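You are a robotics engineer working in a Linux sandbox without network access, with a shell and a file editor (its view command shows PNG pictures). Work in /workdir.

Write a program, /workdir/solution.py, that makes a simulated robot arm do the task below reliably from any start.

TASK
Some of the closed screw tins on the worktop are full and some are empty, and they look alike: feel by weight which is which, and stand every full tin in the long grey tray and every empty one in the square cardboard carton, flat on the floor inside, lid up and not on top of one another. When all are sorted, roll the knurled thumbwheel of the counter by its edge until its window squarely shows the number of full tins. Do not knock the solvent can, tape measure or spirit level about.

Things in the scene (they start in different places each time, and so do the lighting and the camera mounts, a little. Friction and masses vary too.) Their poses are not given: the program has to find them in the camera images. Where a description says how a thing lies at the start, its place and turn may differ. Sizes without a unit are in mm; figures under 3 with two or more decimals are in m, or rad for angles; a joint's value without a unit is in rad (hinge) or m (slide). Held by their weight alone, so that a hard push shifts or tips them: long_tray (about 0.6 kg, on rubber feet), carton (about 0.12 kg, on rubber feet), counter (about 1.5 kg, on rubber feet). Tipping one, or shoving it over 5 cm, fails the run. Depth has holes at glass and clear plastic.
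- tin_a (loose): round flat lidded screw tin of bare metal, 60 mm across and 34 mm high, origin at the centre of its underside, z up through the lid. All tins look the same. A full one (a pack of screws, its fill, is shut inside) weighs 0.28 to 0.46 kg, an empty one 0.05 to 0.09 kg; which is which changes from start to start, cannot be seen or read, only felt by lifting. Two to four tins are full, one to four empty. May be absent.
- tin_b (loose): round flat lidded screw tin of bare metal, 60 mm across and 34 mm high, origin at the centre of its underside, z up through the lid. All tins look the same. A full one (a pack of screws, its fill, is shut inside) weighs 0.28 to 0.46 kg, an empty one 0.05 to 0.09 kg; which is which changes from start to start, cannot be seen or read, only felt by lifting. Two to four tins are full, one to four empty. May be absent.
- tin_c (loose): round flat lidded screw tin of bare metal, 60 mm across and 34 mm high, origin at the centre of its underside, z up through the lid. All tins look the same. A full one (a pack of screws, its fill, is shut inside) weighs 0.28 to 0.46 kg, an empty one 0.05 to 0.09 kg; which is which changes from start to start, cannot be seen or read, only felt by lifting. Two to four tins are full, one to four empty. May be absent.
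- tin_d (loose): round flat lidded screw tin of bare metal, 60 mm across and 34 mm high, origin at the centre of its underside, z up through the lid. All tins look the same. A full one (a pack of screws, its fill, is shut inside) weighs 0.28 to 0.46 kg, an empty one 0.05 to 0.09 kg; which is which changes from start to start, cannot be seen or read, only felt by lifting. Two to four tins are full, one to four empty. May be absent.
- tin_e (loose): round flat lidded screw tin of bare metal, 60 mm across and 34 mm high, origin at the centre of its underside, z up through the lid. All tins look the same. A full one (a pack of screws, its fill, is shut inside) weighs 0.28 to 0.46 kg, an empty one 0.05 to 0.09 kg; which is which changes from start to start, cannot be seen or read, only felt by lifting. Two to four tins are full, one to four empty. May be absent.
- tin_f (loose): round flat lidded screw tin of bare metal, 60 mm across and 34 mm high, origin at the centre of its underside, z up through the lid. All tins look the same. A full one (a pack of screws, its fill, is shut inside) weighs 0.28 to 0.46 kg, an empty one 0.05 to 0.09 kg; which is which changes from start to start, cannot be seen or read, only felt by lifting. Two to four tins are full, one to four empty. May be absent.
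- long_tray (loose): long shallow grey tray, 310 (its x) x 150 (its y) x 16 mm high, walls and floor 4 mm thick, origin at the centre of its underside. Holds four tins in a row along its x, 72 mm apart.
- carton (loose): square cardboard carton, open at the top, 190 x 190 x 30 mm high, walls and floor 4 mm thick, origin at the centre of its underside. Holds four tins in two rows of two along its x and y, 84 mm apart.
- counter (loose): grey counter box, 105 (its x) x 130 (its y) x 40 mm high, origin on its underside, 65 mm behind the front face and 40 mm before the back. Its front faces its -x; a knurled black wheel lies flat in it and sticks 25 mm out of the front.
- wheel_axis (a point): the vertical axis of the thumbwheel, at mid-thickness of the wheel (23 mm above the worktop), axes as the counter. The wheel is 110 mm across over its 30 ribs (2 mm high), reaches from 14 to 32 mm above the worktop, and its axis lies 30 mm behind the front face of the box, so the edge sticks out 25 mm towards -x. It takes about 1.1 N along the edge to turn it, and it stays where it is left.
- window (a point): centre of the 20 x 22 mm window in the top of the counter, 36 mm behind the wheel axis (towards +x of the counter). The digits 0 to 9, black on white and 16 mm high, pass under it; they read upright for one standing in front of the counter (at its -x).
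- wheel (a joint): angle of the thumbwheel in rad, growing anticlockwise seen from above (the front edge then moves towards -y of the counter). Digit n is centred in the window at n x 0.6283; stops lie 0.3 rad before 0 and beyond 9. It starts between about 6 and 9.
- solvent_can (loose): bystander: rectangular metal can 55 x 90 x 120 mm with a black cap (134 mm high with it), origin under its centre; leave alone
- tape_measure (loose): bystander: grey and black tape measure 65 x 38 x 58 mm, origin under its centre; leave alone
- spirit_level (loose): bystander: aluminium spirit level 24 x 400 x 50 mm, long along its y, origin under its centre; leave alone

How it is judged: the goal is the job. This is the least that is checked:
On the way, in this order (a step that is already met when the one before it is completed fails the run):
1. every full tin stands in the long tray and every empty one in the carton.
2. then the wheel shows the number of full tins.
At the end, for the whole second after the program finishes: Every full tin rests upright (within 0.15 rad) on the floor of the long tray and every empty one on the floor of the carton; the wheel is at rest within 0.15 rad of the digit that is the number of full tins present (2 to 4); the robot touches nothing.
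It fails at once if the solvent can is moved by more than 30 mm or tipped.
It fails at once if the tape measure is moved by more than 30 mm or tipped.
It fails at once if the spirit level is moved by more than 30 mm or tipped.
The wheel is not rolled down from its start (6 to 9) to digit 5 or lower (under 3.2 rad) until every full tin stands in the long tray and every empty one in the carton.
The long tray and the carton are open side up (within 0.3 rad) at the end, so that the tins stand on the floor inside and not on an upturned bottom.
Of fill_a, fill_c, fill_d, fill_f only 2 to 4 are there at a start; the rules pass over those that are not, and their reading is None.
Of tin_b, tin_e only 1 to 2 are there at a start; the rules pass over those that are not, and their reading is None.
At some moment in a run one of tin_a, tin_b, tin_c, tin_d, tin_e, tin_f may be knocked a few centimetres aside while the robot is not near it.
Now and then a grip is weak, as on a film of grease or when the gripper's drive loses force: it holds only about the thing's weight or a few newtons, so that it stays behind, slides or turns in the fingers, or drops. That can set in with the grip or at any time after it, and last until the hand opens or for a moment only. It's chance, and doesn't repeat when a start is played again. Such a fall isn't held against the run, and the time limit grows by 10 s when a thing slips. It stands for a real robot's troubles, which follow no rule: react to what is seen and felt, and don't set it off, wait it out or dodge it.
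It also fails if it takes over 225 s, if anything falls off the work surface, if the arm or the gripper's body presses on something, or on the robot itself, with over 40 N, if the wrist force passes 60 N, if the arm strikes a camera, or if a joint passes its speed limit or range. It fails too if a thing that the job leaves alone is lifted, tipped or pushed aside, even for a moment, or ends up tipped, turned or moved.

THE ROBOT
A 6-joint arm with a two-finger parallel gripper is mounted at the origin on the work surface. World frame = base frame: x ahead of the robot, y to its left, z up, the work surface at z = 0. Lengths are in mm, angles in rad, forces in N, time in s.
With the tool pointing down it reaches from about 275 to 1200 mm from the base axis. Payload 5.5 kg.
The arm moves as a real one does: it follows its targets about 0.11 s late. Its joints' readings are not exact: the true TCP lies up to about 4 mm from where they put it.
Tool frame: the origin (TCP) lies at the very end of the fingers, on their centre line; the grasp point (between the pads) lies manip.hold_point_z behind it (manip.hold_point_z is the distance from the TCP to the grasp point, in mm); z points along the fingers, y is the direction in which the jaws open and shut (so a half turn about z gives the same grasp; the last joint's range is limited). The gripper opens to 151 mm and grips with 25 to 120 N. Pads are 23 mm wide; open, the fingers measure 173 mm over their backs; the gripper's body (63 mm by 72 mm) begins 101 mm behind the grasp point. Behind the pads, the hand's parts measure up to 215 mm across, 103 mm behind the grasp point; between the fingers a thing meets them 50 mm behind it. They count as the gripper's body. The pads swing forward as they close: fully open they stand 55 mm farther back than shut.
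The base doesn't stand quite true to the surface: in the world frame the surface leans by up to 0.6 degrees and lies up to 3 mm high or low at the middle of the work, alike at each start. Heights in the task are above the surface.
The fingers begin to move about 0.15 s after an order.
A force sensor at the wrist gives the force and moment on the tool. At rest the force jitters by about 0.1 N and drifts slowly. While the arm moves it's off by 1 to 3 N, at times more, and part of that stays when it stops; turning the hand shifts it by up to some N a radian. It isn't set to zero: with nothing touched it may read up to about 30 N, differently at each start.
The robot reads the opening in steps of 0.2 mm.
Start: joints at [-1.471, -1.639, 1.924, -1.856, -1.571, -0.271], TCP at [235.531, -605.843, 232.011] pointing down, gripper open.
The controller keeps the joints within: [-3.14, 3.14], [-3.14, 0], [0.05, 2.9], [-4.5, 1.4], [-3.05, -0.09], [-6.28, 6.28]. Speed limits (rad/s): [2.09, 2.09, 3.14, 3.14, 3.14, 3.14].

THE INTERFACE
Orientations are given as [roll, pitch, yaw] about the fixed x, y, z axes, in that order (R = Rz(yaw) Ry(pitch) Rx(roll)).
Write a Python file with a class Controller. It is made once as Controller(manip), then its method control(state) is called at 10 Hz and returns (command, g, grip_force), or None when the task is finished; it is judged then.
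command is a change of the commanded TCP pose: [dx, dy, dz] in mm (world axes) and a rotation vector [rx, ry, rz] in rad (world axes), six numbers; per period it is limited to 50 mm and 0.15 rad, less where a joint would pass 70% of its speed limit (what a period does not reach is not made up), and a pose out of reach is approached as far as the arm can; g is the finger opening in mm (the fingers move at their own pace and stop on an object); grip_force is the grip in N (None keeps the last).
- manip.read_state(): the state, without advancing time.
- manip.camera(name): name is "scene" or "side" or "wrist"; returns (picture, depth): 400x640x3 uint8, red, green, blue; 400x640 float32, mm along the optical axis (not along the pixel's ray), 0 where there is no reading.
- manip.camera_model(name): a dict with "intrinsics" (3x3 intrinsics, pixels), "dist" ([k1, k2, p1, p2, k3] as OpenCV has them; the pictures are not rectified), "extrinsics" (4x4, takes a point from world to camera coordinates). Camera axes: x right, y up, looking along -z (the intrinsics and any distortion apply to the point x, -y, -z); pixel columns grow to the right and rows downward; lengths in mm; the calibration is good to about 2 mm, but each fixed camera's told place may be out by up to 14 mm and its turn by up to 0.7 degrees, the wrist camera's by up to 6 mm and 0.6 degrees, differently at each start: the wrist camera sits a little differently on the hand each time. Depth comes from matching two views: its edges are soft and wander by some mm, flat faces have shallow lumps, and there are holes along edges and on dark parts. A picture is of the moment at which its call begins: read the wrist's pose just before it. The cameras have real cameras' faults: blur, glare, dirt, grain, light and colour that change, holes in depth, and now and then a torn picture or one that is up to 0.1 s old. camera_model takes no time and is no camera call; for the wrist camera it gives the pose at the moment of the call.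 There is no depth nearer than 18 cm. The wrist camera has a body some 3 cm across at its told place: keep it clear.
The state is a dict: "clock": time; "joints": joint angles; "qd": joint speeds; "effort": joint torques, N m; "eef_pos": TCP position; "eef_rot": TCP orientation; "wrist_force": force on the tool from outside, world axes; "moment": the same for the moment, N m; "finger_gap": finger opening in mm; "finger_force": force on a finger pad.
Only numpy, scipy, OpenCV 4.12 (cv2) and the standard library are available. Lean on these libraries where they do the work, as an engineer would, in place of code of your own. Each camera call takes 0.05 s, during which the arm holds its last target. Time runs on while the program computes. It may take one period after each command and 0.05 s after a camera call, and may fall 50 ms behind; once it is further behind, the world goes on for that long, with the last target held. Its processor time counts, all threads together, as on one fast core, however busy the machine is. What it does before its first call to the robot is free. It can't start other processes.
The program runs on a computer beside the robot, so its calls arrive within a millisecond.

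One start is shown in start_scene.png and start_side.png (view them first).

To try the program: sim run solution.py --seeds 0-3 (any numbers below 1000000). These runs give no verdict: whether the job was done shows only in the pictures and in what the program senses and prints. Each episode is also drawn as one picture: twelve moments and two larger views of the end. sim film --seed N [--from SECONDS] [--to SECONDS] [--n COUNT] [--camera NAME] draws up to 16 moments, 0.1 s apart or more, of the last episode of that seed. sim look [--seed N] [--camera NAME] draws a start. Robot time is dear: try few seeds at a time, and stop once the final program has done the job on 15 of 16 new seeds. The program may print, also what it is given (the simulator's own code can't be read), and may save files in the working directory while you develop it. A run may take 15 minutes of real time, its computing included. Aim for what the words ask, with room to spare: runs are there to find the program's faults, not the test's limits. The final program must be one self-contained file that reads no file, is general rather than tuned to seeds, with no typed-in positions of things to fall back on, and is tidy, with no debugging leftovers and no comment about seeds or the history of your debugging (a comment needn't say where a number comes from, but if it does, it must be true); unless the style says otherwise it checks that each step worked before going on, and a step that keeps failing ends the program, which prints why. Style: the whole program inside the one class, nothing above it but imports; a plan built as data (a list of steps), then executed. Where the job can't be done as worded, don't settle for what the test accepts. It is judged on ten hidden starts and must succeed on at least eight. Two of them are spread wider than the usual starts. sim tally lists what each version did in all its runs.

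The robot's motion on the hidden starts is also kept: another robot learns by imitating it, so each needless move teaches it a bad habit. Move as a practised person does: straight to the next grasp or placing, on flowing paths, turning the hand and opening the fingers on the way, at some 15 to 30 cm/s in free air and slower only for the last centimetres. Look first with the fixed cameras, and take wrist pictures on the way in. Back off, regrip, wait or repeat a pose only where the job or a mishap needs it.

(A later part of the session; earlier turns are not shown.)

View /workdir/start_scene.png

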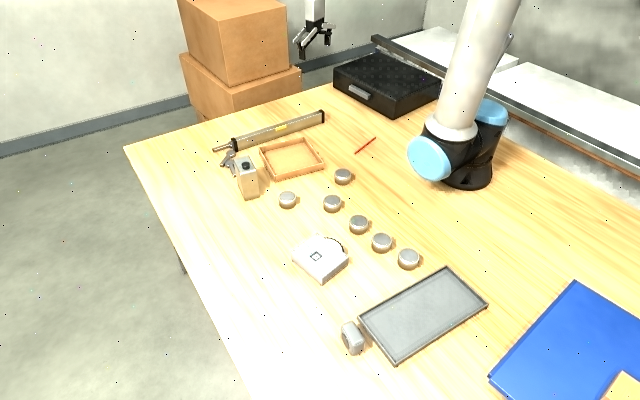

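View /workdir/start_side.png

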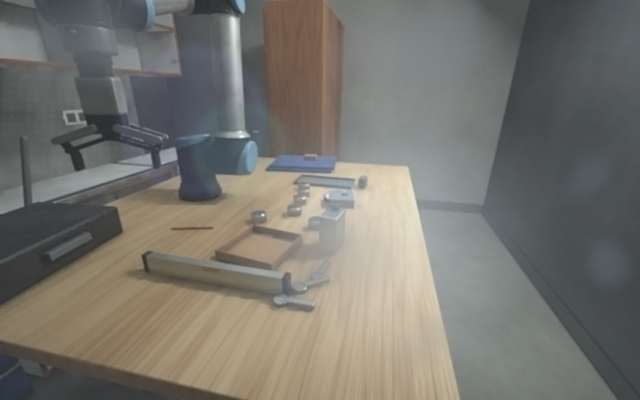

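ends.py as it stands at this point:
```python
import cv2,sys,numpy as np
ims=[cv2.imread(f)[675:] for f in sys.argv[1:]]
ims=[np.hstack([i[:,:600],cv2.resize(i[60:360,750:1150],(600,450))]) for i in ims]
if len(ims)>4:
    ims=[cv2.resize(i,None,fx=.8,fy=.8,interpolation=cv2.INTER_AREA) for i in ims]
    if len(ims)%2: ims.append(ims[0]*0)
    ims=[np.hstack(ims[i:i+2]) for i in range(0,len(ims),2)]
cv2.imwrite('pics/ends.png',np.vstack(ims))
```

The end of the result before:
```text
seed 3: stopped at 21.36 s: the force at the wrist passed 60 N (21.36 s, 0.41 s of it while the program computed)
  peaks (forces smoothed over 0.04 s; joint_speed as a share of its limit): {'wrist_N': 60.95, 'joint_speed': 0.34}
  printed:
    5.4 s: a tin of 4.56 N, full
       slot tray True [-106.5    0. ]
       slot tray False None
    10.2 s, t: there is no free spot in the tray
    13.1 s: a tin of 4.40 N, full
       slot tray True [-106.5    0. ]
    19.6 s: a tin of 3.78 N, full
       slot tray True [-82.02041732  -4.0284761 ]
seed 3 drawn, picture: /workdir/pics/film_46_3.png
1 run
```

```bash
cd /workdir; md5sum solution.py; sim run solution.py --seeds 200-207
```

```text
c4d404eb21b1e2847c6b33d791fb7ac5  solution.py
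seed 200: ran (64.93 s, 0.28 s of it while the program computed)
  peaks (forces smoothed over 0.04 s; joint_speed as a share of its limit): {'wrist_N': 9.21, 'joint_speed': 0.42}
  printed:
    5.5 s: a tin of 3.80 N, full
    13.2 s: a tin of 0.63 N, empty
    21.0 s: a tin of 0.43 N, empty
    27.8 s: a tin of 0.92 N, empty
    35.7 s: a tin of 3.56 N, full
    42.9 s: a tin of 0.85 N, empty
    49.9 s: the counter shows 7.90 and is to show 2
    62.6 s: the counter shows 2.00
    Done.
seed 201: ran (57.65 s, 0.35 s of it while the program computed)
  peaks (forces smoothed over 0.04 s; joint_speed as a share of its limit): {'wrist_N': 9.44, 'joint_speed': 0.4}
  printed:
    5.5 s: a tin of 0.79 N, empty
    11.8 s: a tin of 3.17 N, full
    18.9 s: a tin of 3.72 N, full
    25.4 s: a tin of 0.76 N, empty
    32.5 s: a tin of 0.85 N, empty
    39.6 s: a tin of 0.72 N, empty
    46.5 s: the counter shows 6.33 and is to show 2
    55.4 s: the counter shows 2.00
    Done.
seed 202: ran (58.28 s, 0.28 s of it while the program computed)
  peaks (forces smoothed over 0.04 s; joint_speed as a share of its limit): {'wrist_N': 7.81, 'joint_speed': 0.39}
  printed:
    5.2 s: a tin of 4.04 N, full
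    13.2 s: a tin of 0.92 N, empty
    21.2 s: a tin of 3.51 N, full
    28.9 s: a tin of 0.44 N, empty
    37.6 s: a tin of 1.17 N, empty
    45.1 s: the counter shows 6.80 and is to show 2
    56.0 s: the counter shows 2.02
    Done.
seed 203: ran (62.11 s, 0.36 s of it while the program computed)
  peaks (forces smoothed over 0.04 s; joint_speed as a share of its limit): {'wrist_N': 9.33, 'joint_speed': 0.4}
  printed:
    6.1 s: a tin of 0.54 N, empty
    12.7 s: a tin of 3.30 N, full
    20.3 s: a tin of 0.92 N, empty
    28.5 s: a tin of 3.39 N, full
    35.5 s: a tin of 4.14 N, full
    42.5 s: a tin of 3.61 N, full
    49.1 s: the counter shows 8.77 and is to show 4
    59.8 s: the counter shows 4.02
    Done.
seed 204: ran (56.32 s, 0.62 s of it while the program computed)
  peaks (forces smoothed over 0.04 s; joint_speed as a share of its limit): {'wrist_N': 9.37, 'joint_speed': 0.41}
  printed:
    6.1 s: a tin of 1.20 N, empty
    12.9 s: a tin of 3.97 N, full
    20.6 s: a tin of 0.86 N, empty
    28.4 s: a tin of 4.18 N, full
    35.9 s: a tin of 0.88 N, empty
    43.0 s: the counter shows 6.78 and is to show 2
    54.0 s: the counter shows 2.05
    Done.
seed 205: ran (55.45 s, 0.75 s of it while the program computed)
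  peaks (forces smoothed over 0.04 s; joint_speed as a share of its limit): {'wrist_N': 9.5, 'joint_speed': 0.49}
  printed:
    6.1 s: a tin of 0.84 N, empty
    12.6 s: a tin of 4.46 N, full
    19.7 s: a tin of 0.71 N, empty
    26.8 s: a tin of 3.58 N, full
    34.5 s: a tin of 3.38 N, full
    41.6 s: the counter shows 8.68 and is to show 3
    53.1 s: the counter shows 3.00
    Done.
seed 206: ran (62.42 s, 0.42 s of it while the program computed)
  peaks (forces smoothed over 0.04 s; joint_speed as a share of its limit): {'wrist_N': 8.81, 'joint_speed': 0.39}
  printed:
    5.5 s: a tin of 0.73 N, empty
    11.8 s: a tin of 3.23 N, full
    19.4 s: a tin of 3.74 N, full
    25.9 s: a tin of 3.32 N, full
    33.7 s: a tin of 0.97 N, empty
    40.9 s: a tin of 1.03 N, empty
    48.5 s: the counter shows 8.35 and is to show 3
    60.1 s: the counter shows 3.05
    Done.
seed 207: ran (56.16 s, 0.26 s of it while the program computed)
  peaks (forces smoothed over 0.04 s; joint_speed as a share of its limit): {'wrist_N': 9.11, 'joint_speed': 0.43}
  printed:
    5.3 s: a tin of 0.93 N, empty
    12.2 s: a tin of 3.79 N, full
    19.9 s: a tin of 4.16 N, full
    27.2 s: a tin of 0.54 N, empty
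    35.2 s: a tin of 0.80 N, empty
    43.0 s: the counter shows 7.10 and is to show 2
    53.9 s: the counter shows 2.02
    Done.
seed 200 drawn, picture: /workdir/pics/film_54_200.png
seed 201 drawn, picture: /workdir/pics/film_54_201.png
seed 202 drawn, picture: /workdir/pics/film_54_202.png
seed 203 drawn, picture: /workdir/pics/film_54_203.png
seed 204 drawn, picture: /workdir/pics/film_54_204.png
seed 205 drawn, picture: /workdir/pics/film_54_205.png
seed 206 drawn, picture: /workdir/pics/film_54_206.png
seed 207 drawn, picture: /workdir/pics/film_54_207.png
8 run
```

```bash
cd /workdir; python3 ends.py pics/film_54_*.png; cp pics/ends.png pics/endsA.png; sim run solution.py --seeds 208-215
```

View /workdir/pics/endsA.png

```text
seed 208: ran (62.9 s, 0.35 s of it while the program computed)
  peaks (forces smoothed over 0.04 s; joint_speed as a share of its limit): {'wrist_N': 8.47, 'joint_speed': 0.4}
  printed:
    5.8 s: a tin of 4.01 N, full
    14.1 s: a tin of 3.47 N, full
    21.1 s: a tin of 0.96 N, empty
    27.6 s: a tin of 1.13 N, empty
    34.4 s: a tin of 1.11 N, empty
    42.2 s: a tin of 3.32 N, full
    49.1 s: the counter shows 8.52 and is to show 3
    60.6 s: the counter shows 3.02
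    Done.
seed 209: ran (62.93 s, 0.33 s of it while the program computed)
  peaks (forces smoothed over 0.04 s; joint_speed as a share of its limit): {'wrist_N': 8.52, 'joint_speed': 0.42}
  printed:
    5.7 s: a tin of 3.75 N, full
    13.0 s: a tin of 0.83 N, empty
    20.2 s: a tin of 0.72 N, empty
    27.3 s: a tin of 0.70 N, empty
    34.4 s: a tin of 2.97 N, full
    41.3 s: a tin of 0.69 N, empty
    48.1 s: the counter shows 8.27 and is to show 2
    60.6 s: the counter shows 2.03
    Done.
seed 210: ran (54.53 s, 0.42 s of it while the program computed)
  peaks (forces smoothed over 0.04 s; joint_speed as a share of its limit): {'wrist_N': 9.31, 'joint_speed': 0.4}
  printed:
    5.6 s: a tin of 4.34 N, full
    12.9 s: a tin of 3.75 N, full
    19.3 s: a tin of 0.76 N, empty
    26.7 s: a tin of 0.71 N, empty
    34.1 s: a tin of 0.76 N, empty
    41.1 s: the counter shows 7.02 and is to show 2
    52.2 s: the counter shows 2.02
    Done.
seed 211: ran (53.01 s, 0.36 s of it while the program computed)
  peaks (forces smoothed over 0.04 s; joint_speed as a share of its limit): {'wrist_N': 8.52, 'joint_speed': 0.39}
  printed:
    5.4 s: a tin of 4.09 N, full
    13.5 s: a tin of 3.48 N, full
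    20.6 s: a tin of 3.50 N, full
    28.9 s: a tin of 0.79 N, empty
    35.5 s: a tin of 4.19 N, full
    43.2 s: the counter shows 7.50 and is to show 4
    50.7 s: the counter shows 4.03
    Done.
seed 212: ran (55.53 s, 0.63 s of it while the program computed)
  peaks (forces smoothed over 0.04 s; joint_speed as a share of its limit): {'wrist_N': 8.73, 'joint_speed': 0.39}
  printed:
    6.0 s: a tin of 3.29 N, full
    13.0 s: a tin of 0.77 N, empty
    20.4 s: a tin of 1.17 N, empty
    27.3 s: a tin of 4.33 N, full
    34.1 s: a tin of 0.51 N, empty
    41.0 s: the counter shows 7.80 and is to show 2
    53.2 s: the counter shows 2.05
    Done.
seed 213: ran (69.75 s, 0.4 s of it while the program computed)
  peaks (forces smoothed over 0.04 s; joint_speed as a share of its limit): {'wrist_N': 9.03, 'joint_speed': 0.41}
  printed:
    5.8 s: a tin of 4.05 N, full
    13.3 s: a tin of 3.99 N, full
    19.9 s: a tin of 0.55 N, empty
    28.5 s, sort tin 4: the tin has slipped from the fingers
    32.0 s, sort tin 4: the tin has slipped from the fingers
    35.1 s: a tin of 0.83 N, empty
    42.2 s: a tin of 0.87 N, empty
    50.2 s: a tin of 0.79 N, empty
    57.1 s: the counter shows 6.48 and is to show 2
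    67.5 s: the counter shows 2.00
    Done.
seed 214: ran (55.93 s, 0.23 s of it while the program computed)
  peaks (forces smoothed over 0.04 s; joint_speed as a share of its limit): {'wrist_N': 9.71, 'joint_speed': 0.43}
  printed:
    5.5 s: a tin of 3.63 N, full
    13.7 s, sort tin 2: the tin has slipped from the fingers
    17.1 s: a tin of 3.40 N, full
    24.1 s: a tin of 0.71 N, empty
    30.8 s: a tin of 1.02 N, empty
    37.8 s: a tin of 4.21 N, full
    44.7 s: the counter shows 7.28 and is to show 3
    53.7 s: the counter shows 3.05
    Done.
seed 215: ran (64.68 s, 0.53 s of it while the program computed)
  peaks (forces smoothed over 0.04 s; joint_speed as a share of its limit): {'wrist_N': 9.24, 'joint_speed': 0.42}
  printed:
    5.6 s: a tin of 0.79 N, empty
    12.1 s: a tin of 0.98 N, empty
    18.8 s: a tin of 1.11 N, empty
    26.3 s: a tin of 1.23 N, empty
    34.5 s: a tin of 3.93 N, full
    41.1 s: a tin of 3.34 N, full
    47.2 s: the counter shows 8.60 and is to show 2
    62.4 s: the counter shows 2.05
    Done.
seed 208 drawn, picture: /workdir/pics/film_62_208.png
seed 209 drawn, picture: /workdir/pics/film_62_209.png
seed 210 drawn, picture: /workdir/pics/film_62_210.png
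seed 211 drawn, picture: /workdir/pics/film_62_211.png
seed 212 drawn, picture: /workdir/pics/film_62_212.png
seed 213 drawn, picture: /workdir/pics/film_62_213.png
seed 214 drawn, picture: /workdir/pics/film_62_214.png
seed 215 drawn, picture: /workdir/pics/film_62_215.png
8 run
```

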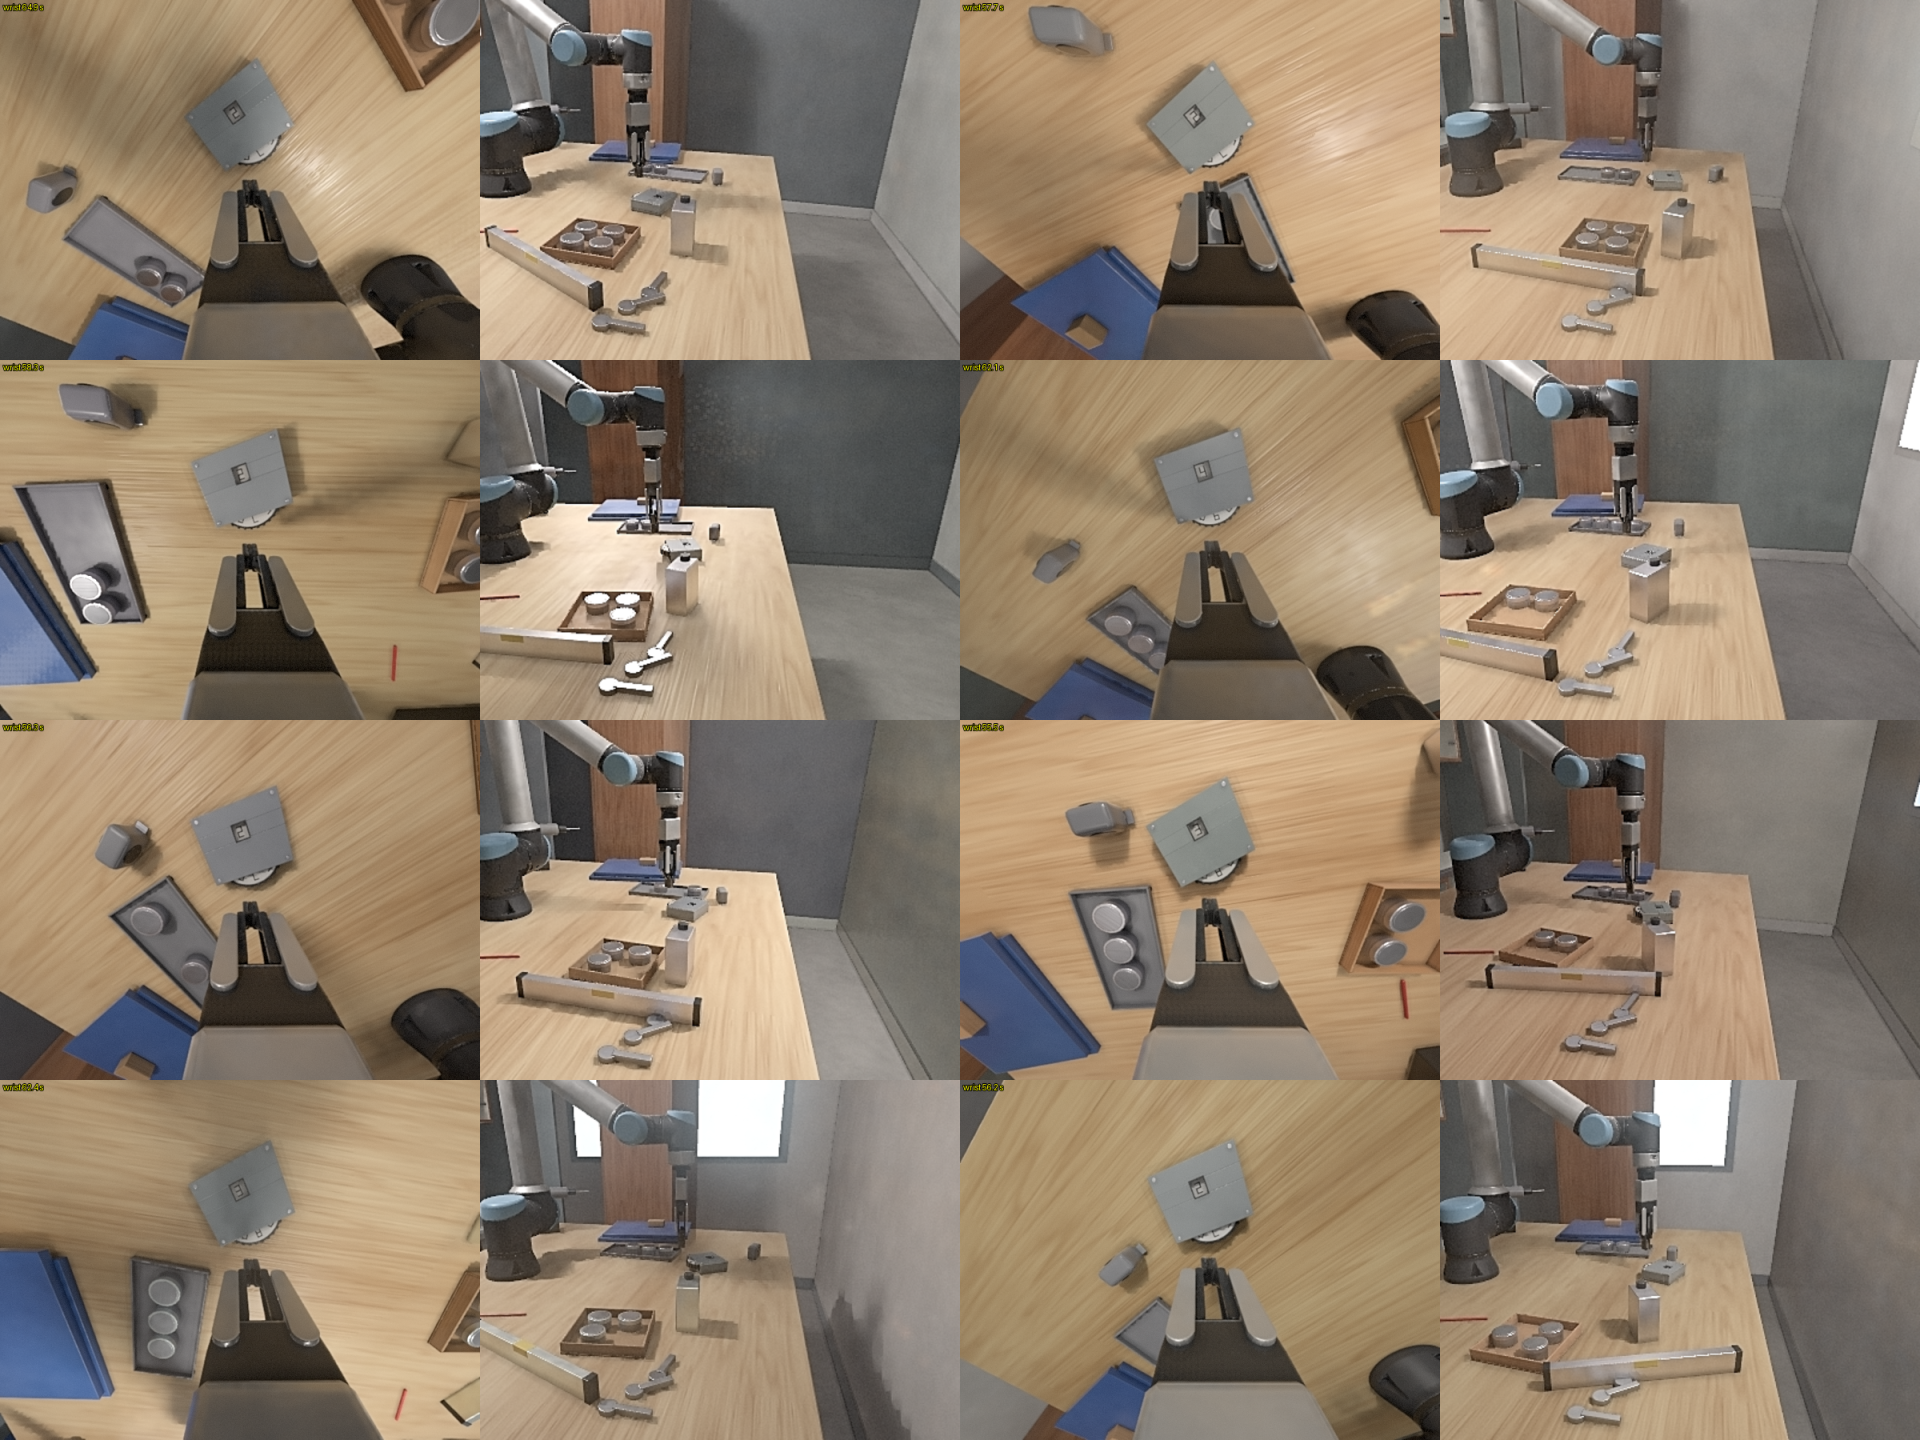

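```bash
cd /workdir; python3 ends.py pics/film_62_*.png; sim film --seed 213 --from 26 --to 35 --n 16 --camera wrist; sim tally | tail -8; md5sum solution.py; grep -n "print(\|open(" solution.py; grep -n "#" solution.py | grep -v -- "-----" | cut -c1-150
```

View /workdir/pics/ends.png

View /workdir/pics/part_10_213.png

```text
picture: /workdir/pics/part_10_213.png
version 15, dev.py: 1 runs, on seeds 1; peak wrist force 9 N, highest fall 2 mm, largest shift of a thing to be left alone 0 mm
version 16, dev.py: 1 runs, on seeds 1; peak wrist force 9 N, highest fall 6 mm, largest shift of a thing to be left alone 0 mm
version 17, solution.py: 8 runs, on seeds 100-107; peak wrist force 33 N, highest fall 5 mm, largest shift of a thing to be left alone 0 mm
version 18, dev.py: 1 runs, on seeds 101; peak wrist force 31 N, highest fall 2 mm, largest shift of a thing to be left alone 0 mm
version 19, dev.py: 1 runs, on seeds 101; peak wrist force 9 N, highest fall 1 mm, largest shift of a thing to be left alone 0 mm
version 20, dev.py: 1 runs, on seeds 4; peak wrist force 60 N, highest fall 0 mm, largest shift of a thing to be left alone 0 mm
version 21, dev.py: 1 runs, on seeds 3; peak wrist force 61 N, highest fall 0 mm, largest shift of a thing to be left alone 0 mm
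version 22, solution.py as it stands: 16 runs, on seeds 200-215; peak wrist force 10 N, highest fall 17 mm, largest shift of a thing to be left alone 0 mm
c4d404eb21b1e2847c6b33d791fb7ac5  solution.py
88:                    print(f"{self.state['clock']:.1f} s, {name}: {why}")
90:                print(f"Stopping, because the step '{name}' keeps failing.")
93:        print("Done.")
193:        print(f"{self.state['clock']:.1f} s: a tin of {weight:.2f} N, {'full' if tin.full else 'empty'}")
265:                print(f"{self.state['clock']:.1f} s, while putting the tin aside: {why}")
316:            print(f"{self.state['clock']:.1f} s: the counter shows {angle / self.DIGIT_STEP:.2f} and is to show {count}")
337:        print(f"{self.state['clock']:.1f} s: the counter shows {angle / self.DIGIT_STEP:.2f}")
22:    WORK_CENTRE, WORK_HALF = np.array([600.0, 0.0]), np.array([480.0, 704.0])  # the area that is searched
23:    BASE_R = 260                       # what is seen nearer than this to the base axis is the robot
26:    BODY_R, LID_H = 28, 9              # below its lid a tin is a little narrower
27:    FULL_ABOVE, DOUBT = 2.0, 0.35      # N: the weight that parts full from empty, and the unclear band about it
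33:    PAD_HALF, FINGER = 11.5, 11        # half the width of a pad, thickness of a finger
35:    GRIP, PRESS = 25, 4.2              # N: on a tin, on the wheel's edge
36:    FAST, SLOW = 280, 110              # mm/s
37:    TURN_RATE, ROLL_RATE = 1.2, 0.8    # rad/s
38:    CRUISE, GRASP, THUMB = 62, 3, 11   # heights of the TCP above the surface
39:    STEEP = 0.65                       # a tin let go at less tilt than this falls flat
40:    LAY_PITCH = -1.25                  # tips a held tin past its balance, with the wrist camera uppermost
41:    SWEEP = 0.72                       # how far to either side of the wheel's front the fingers stay clear of the case
47:        self.pose = np.r_[self.state["eef_pos"], self.state["eef_rot"][2], 0]  # as commanded
138:        tumbled = [tin for tin in waiting if tin.top > self.TIN_H + 12]  # it may be lying on another
167:        if grasp.gap == self.OPEN:  # from this far open, the fingers reach the tin only after the reading
242:        tin.standing = False  # until it has been seen so out of the fingers
442:                "e": (-up / 2, left, up / 2, 0), "c": (-up / 2, -left, up / 2, 0)}  # centre and half size
455:        elif not self.thumb.touching:  # under the fingers, the axis they turn about must not jump
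576:            # One of the tins may have been knocked since: go by those that agree best.
660:        if tin.axis[2] < np.cos(0.1):  # only the level diameter of a leaning tin can be gripped
848:        tip = -55 * (view.gap / 151) ** 2.7  # the pads swing back as they open
875:            facing = strip[:, 1] < load[1] + 12  # the camera sees only the upper side
947:        # A picture may be one period old, and is then out by about as much as the arm lags.
```

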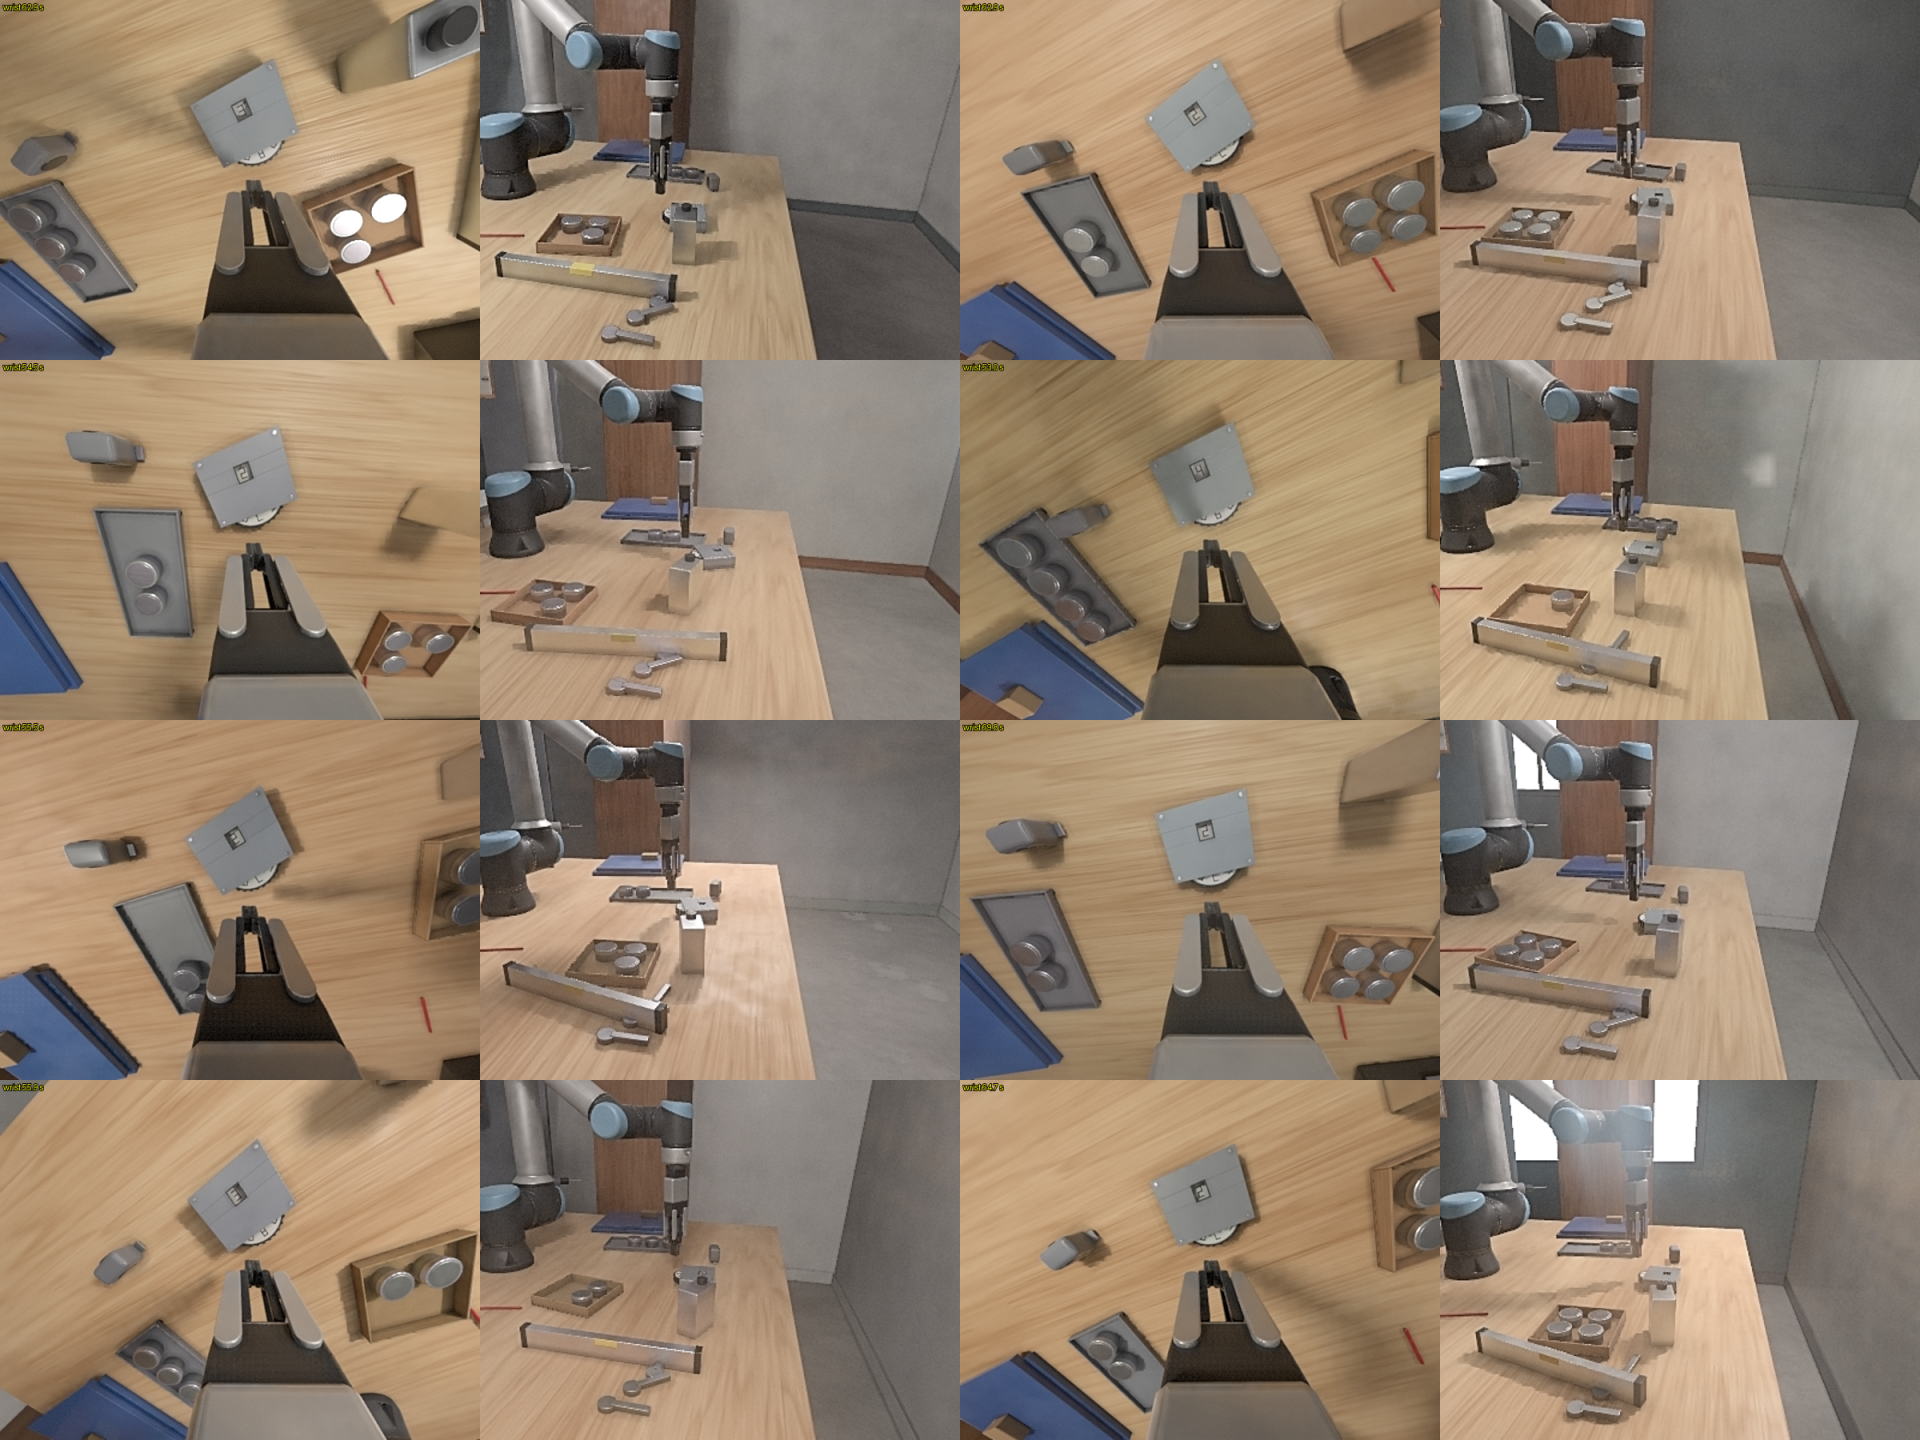

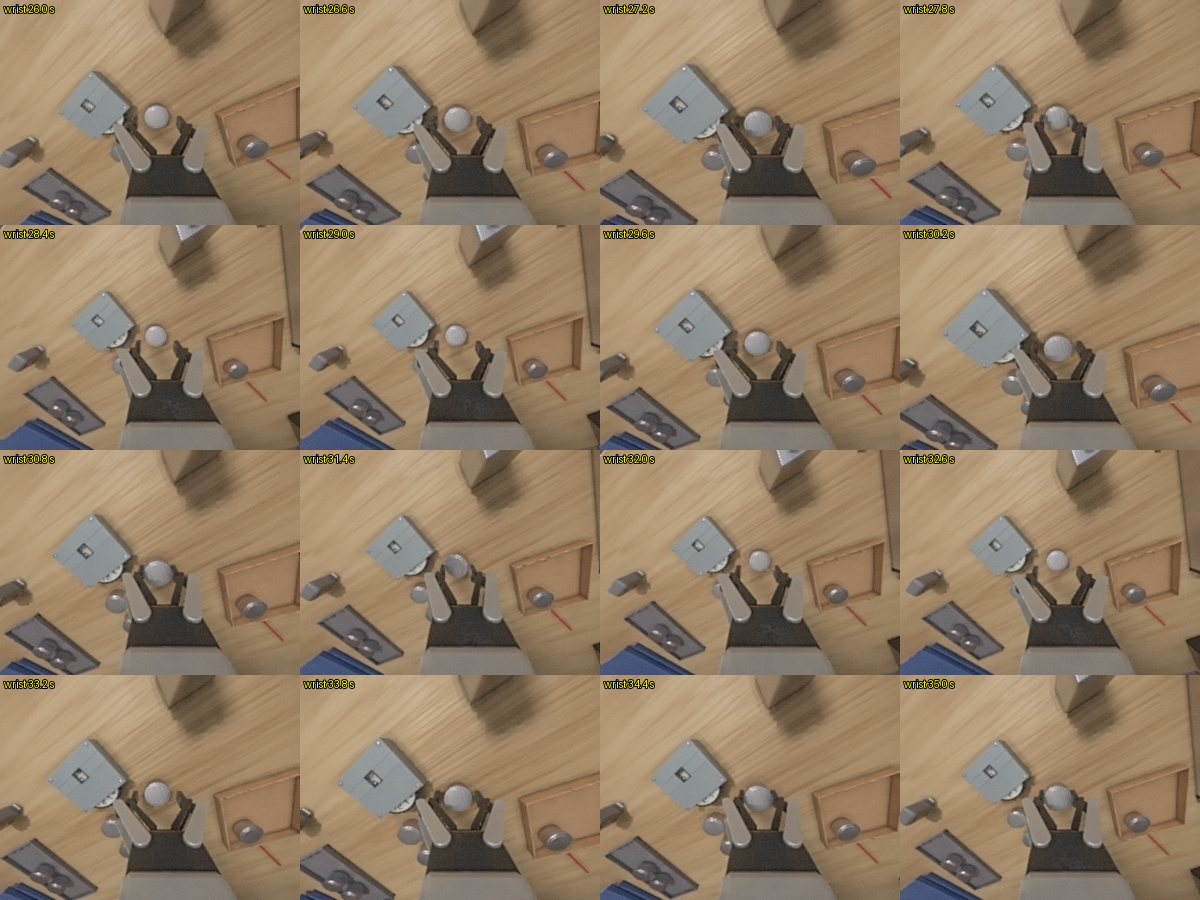

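```bash
cd /workdir && md5sum solution.py && wc -l solution.py && head -20 solution.py && sim tally | tail -40
```

```text
c4d404eb21b1e2847c6b33d791fb7ac5  solution.py
1225 solution.py
from types import SimpleNamespace

import cv2
import numpy as np
from scipy.optimize import least_squares, linear_sum_assignment
from scipy.spatial import cKDTree
from scipy.spatial.transform import Rotation


class Controller:
    """Sorts screw tins by their weight, then rolls the counter to the number of full ones.

    Lengths are in mm. A thing's pose is (x, y, yaw), the counter's being that of its wheel's axis. The hand's
    pose is (x, y, z, yaw, pitch); it points down at pitch 0. Each step of the plan is a generator that yields
    once per control period and raises Failed if it did not have its effect.
    """

    class Failed(Exception):
        pass

versions 1-10: 21 runs
version 11, dev.py: 6 runs, on seeds 10-15; peak wrist force 10 N, highest fall 3 mm, largest shift of a thing to be left alone 0 mm
version 12, dev.py: 3 runs, on seeds 7,20-21; peak wrist force 13 N, highest fall 59 mm, largest shift of a thing to be left alone 0 mm
version 13, dev.py: 1 runs, on seeds 4; peak wrist force 43 N, highest fall 0 mm, largest shift of a thing to be left alone 0 mm
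version 14, dev.py: 1 runs, on seeds 4; peak wrist force 9 N, highest fall 5 mm, largest shift of a thing to be left alone 0 mm
version 15, dev.py: 1 runs, on seeds 1; peak wrist force 9 N, highest fall 2 mm, largest shift of a thing to be left alone 0 mm
version 16, dev.py: 1 runs, on seeds 1; peak wrist force 9 N, highest fall 6 mm, largest shift of a thing to be left alone 0 mm
version 17, solution.py: 8 runs, on seeds 100-107; peak wrist force 33 N, highest fall 5 mm, largest shift of a thing to be left alone 0 mm
version 18, dev.py: 1 runs, on seeds 101; peak wrist force 31 N, highest fall 2 mm, largest shift of a thing to be left alone 0 mm
version 19, dev.py: 1 runs, on seeds 101; peak wrist force 9 N, highest fall 1 mm, largest shift of a thing to be left alone 0 mm
version 20, dev.py: 1 runs, on seeds 4; peak wrist force 60 N, highest fall 0 mm, largest shift of a thing to be left alone 0 mm
version 21, dev.py: 1 runs, on seeds 3; peak wrist force 61 N, highest fall 0 mm, largest shift of a thing to be left alone 0 mm
version 22, solution.py as it stands: 16 runs, on seeds 200-215; peak wrist force 10 N, highest fall 17 mm, largest shift of a thing to be left alone 0 mm
```

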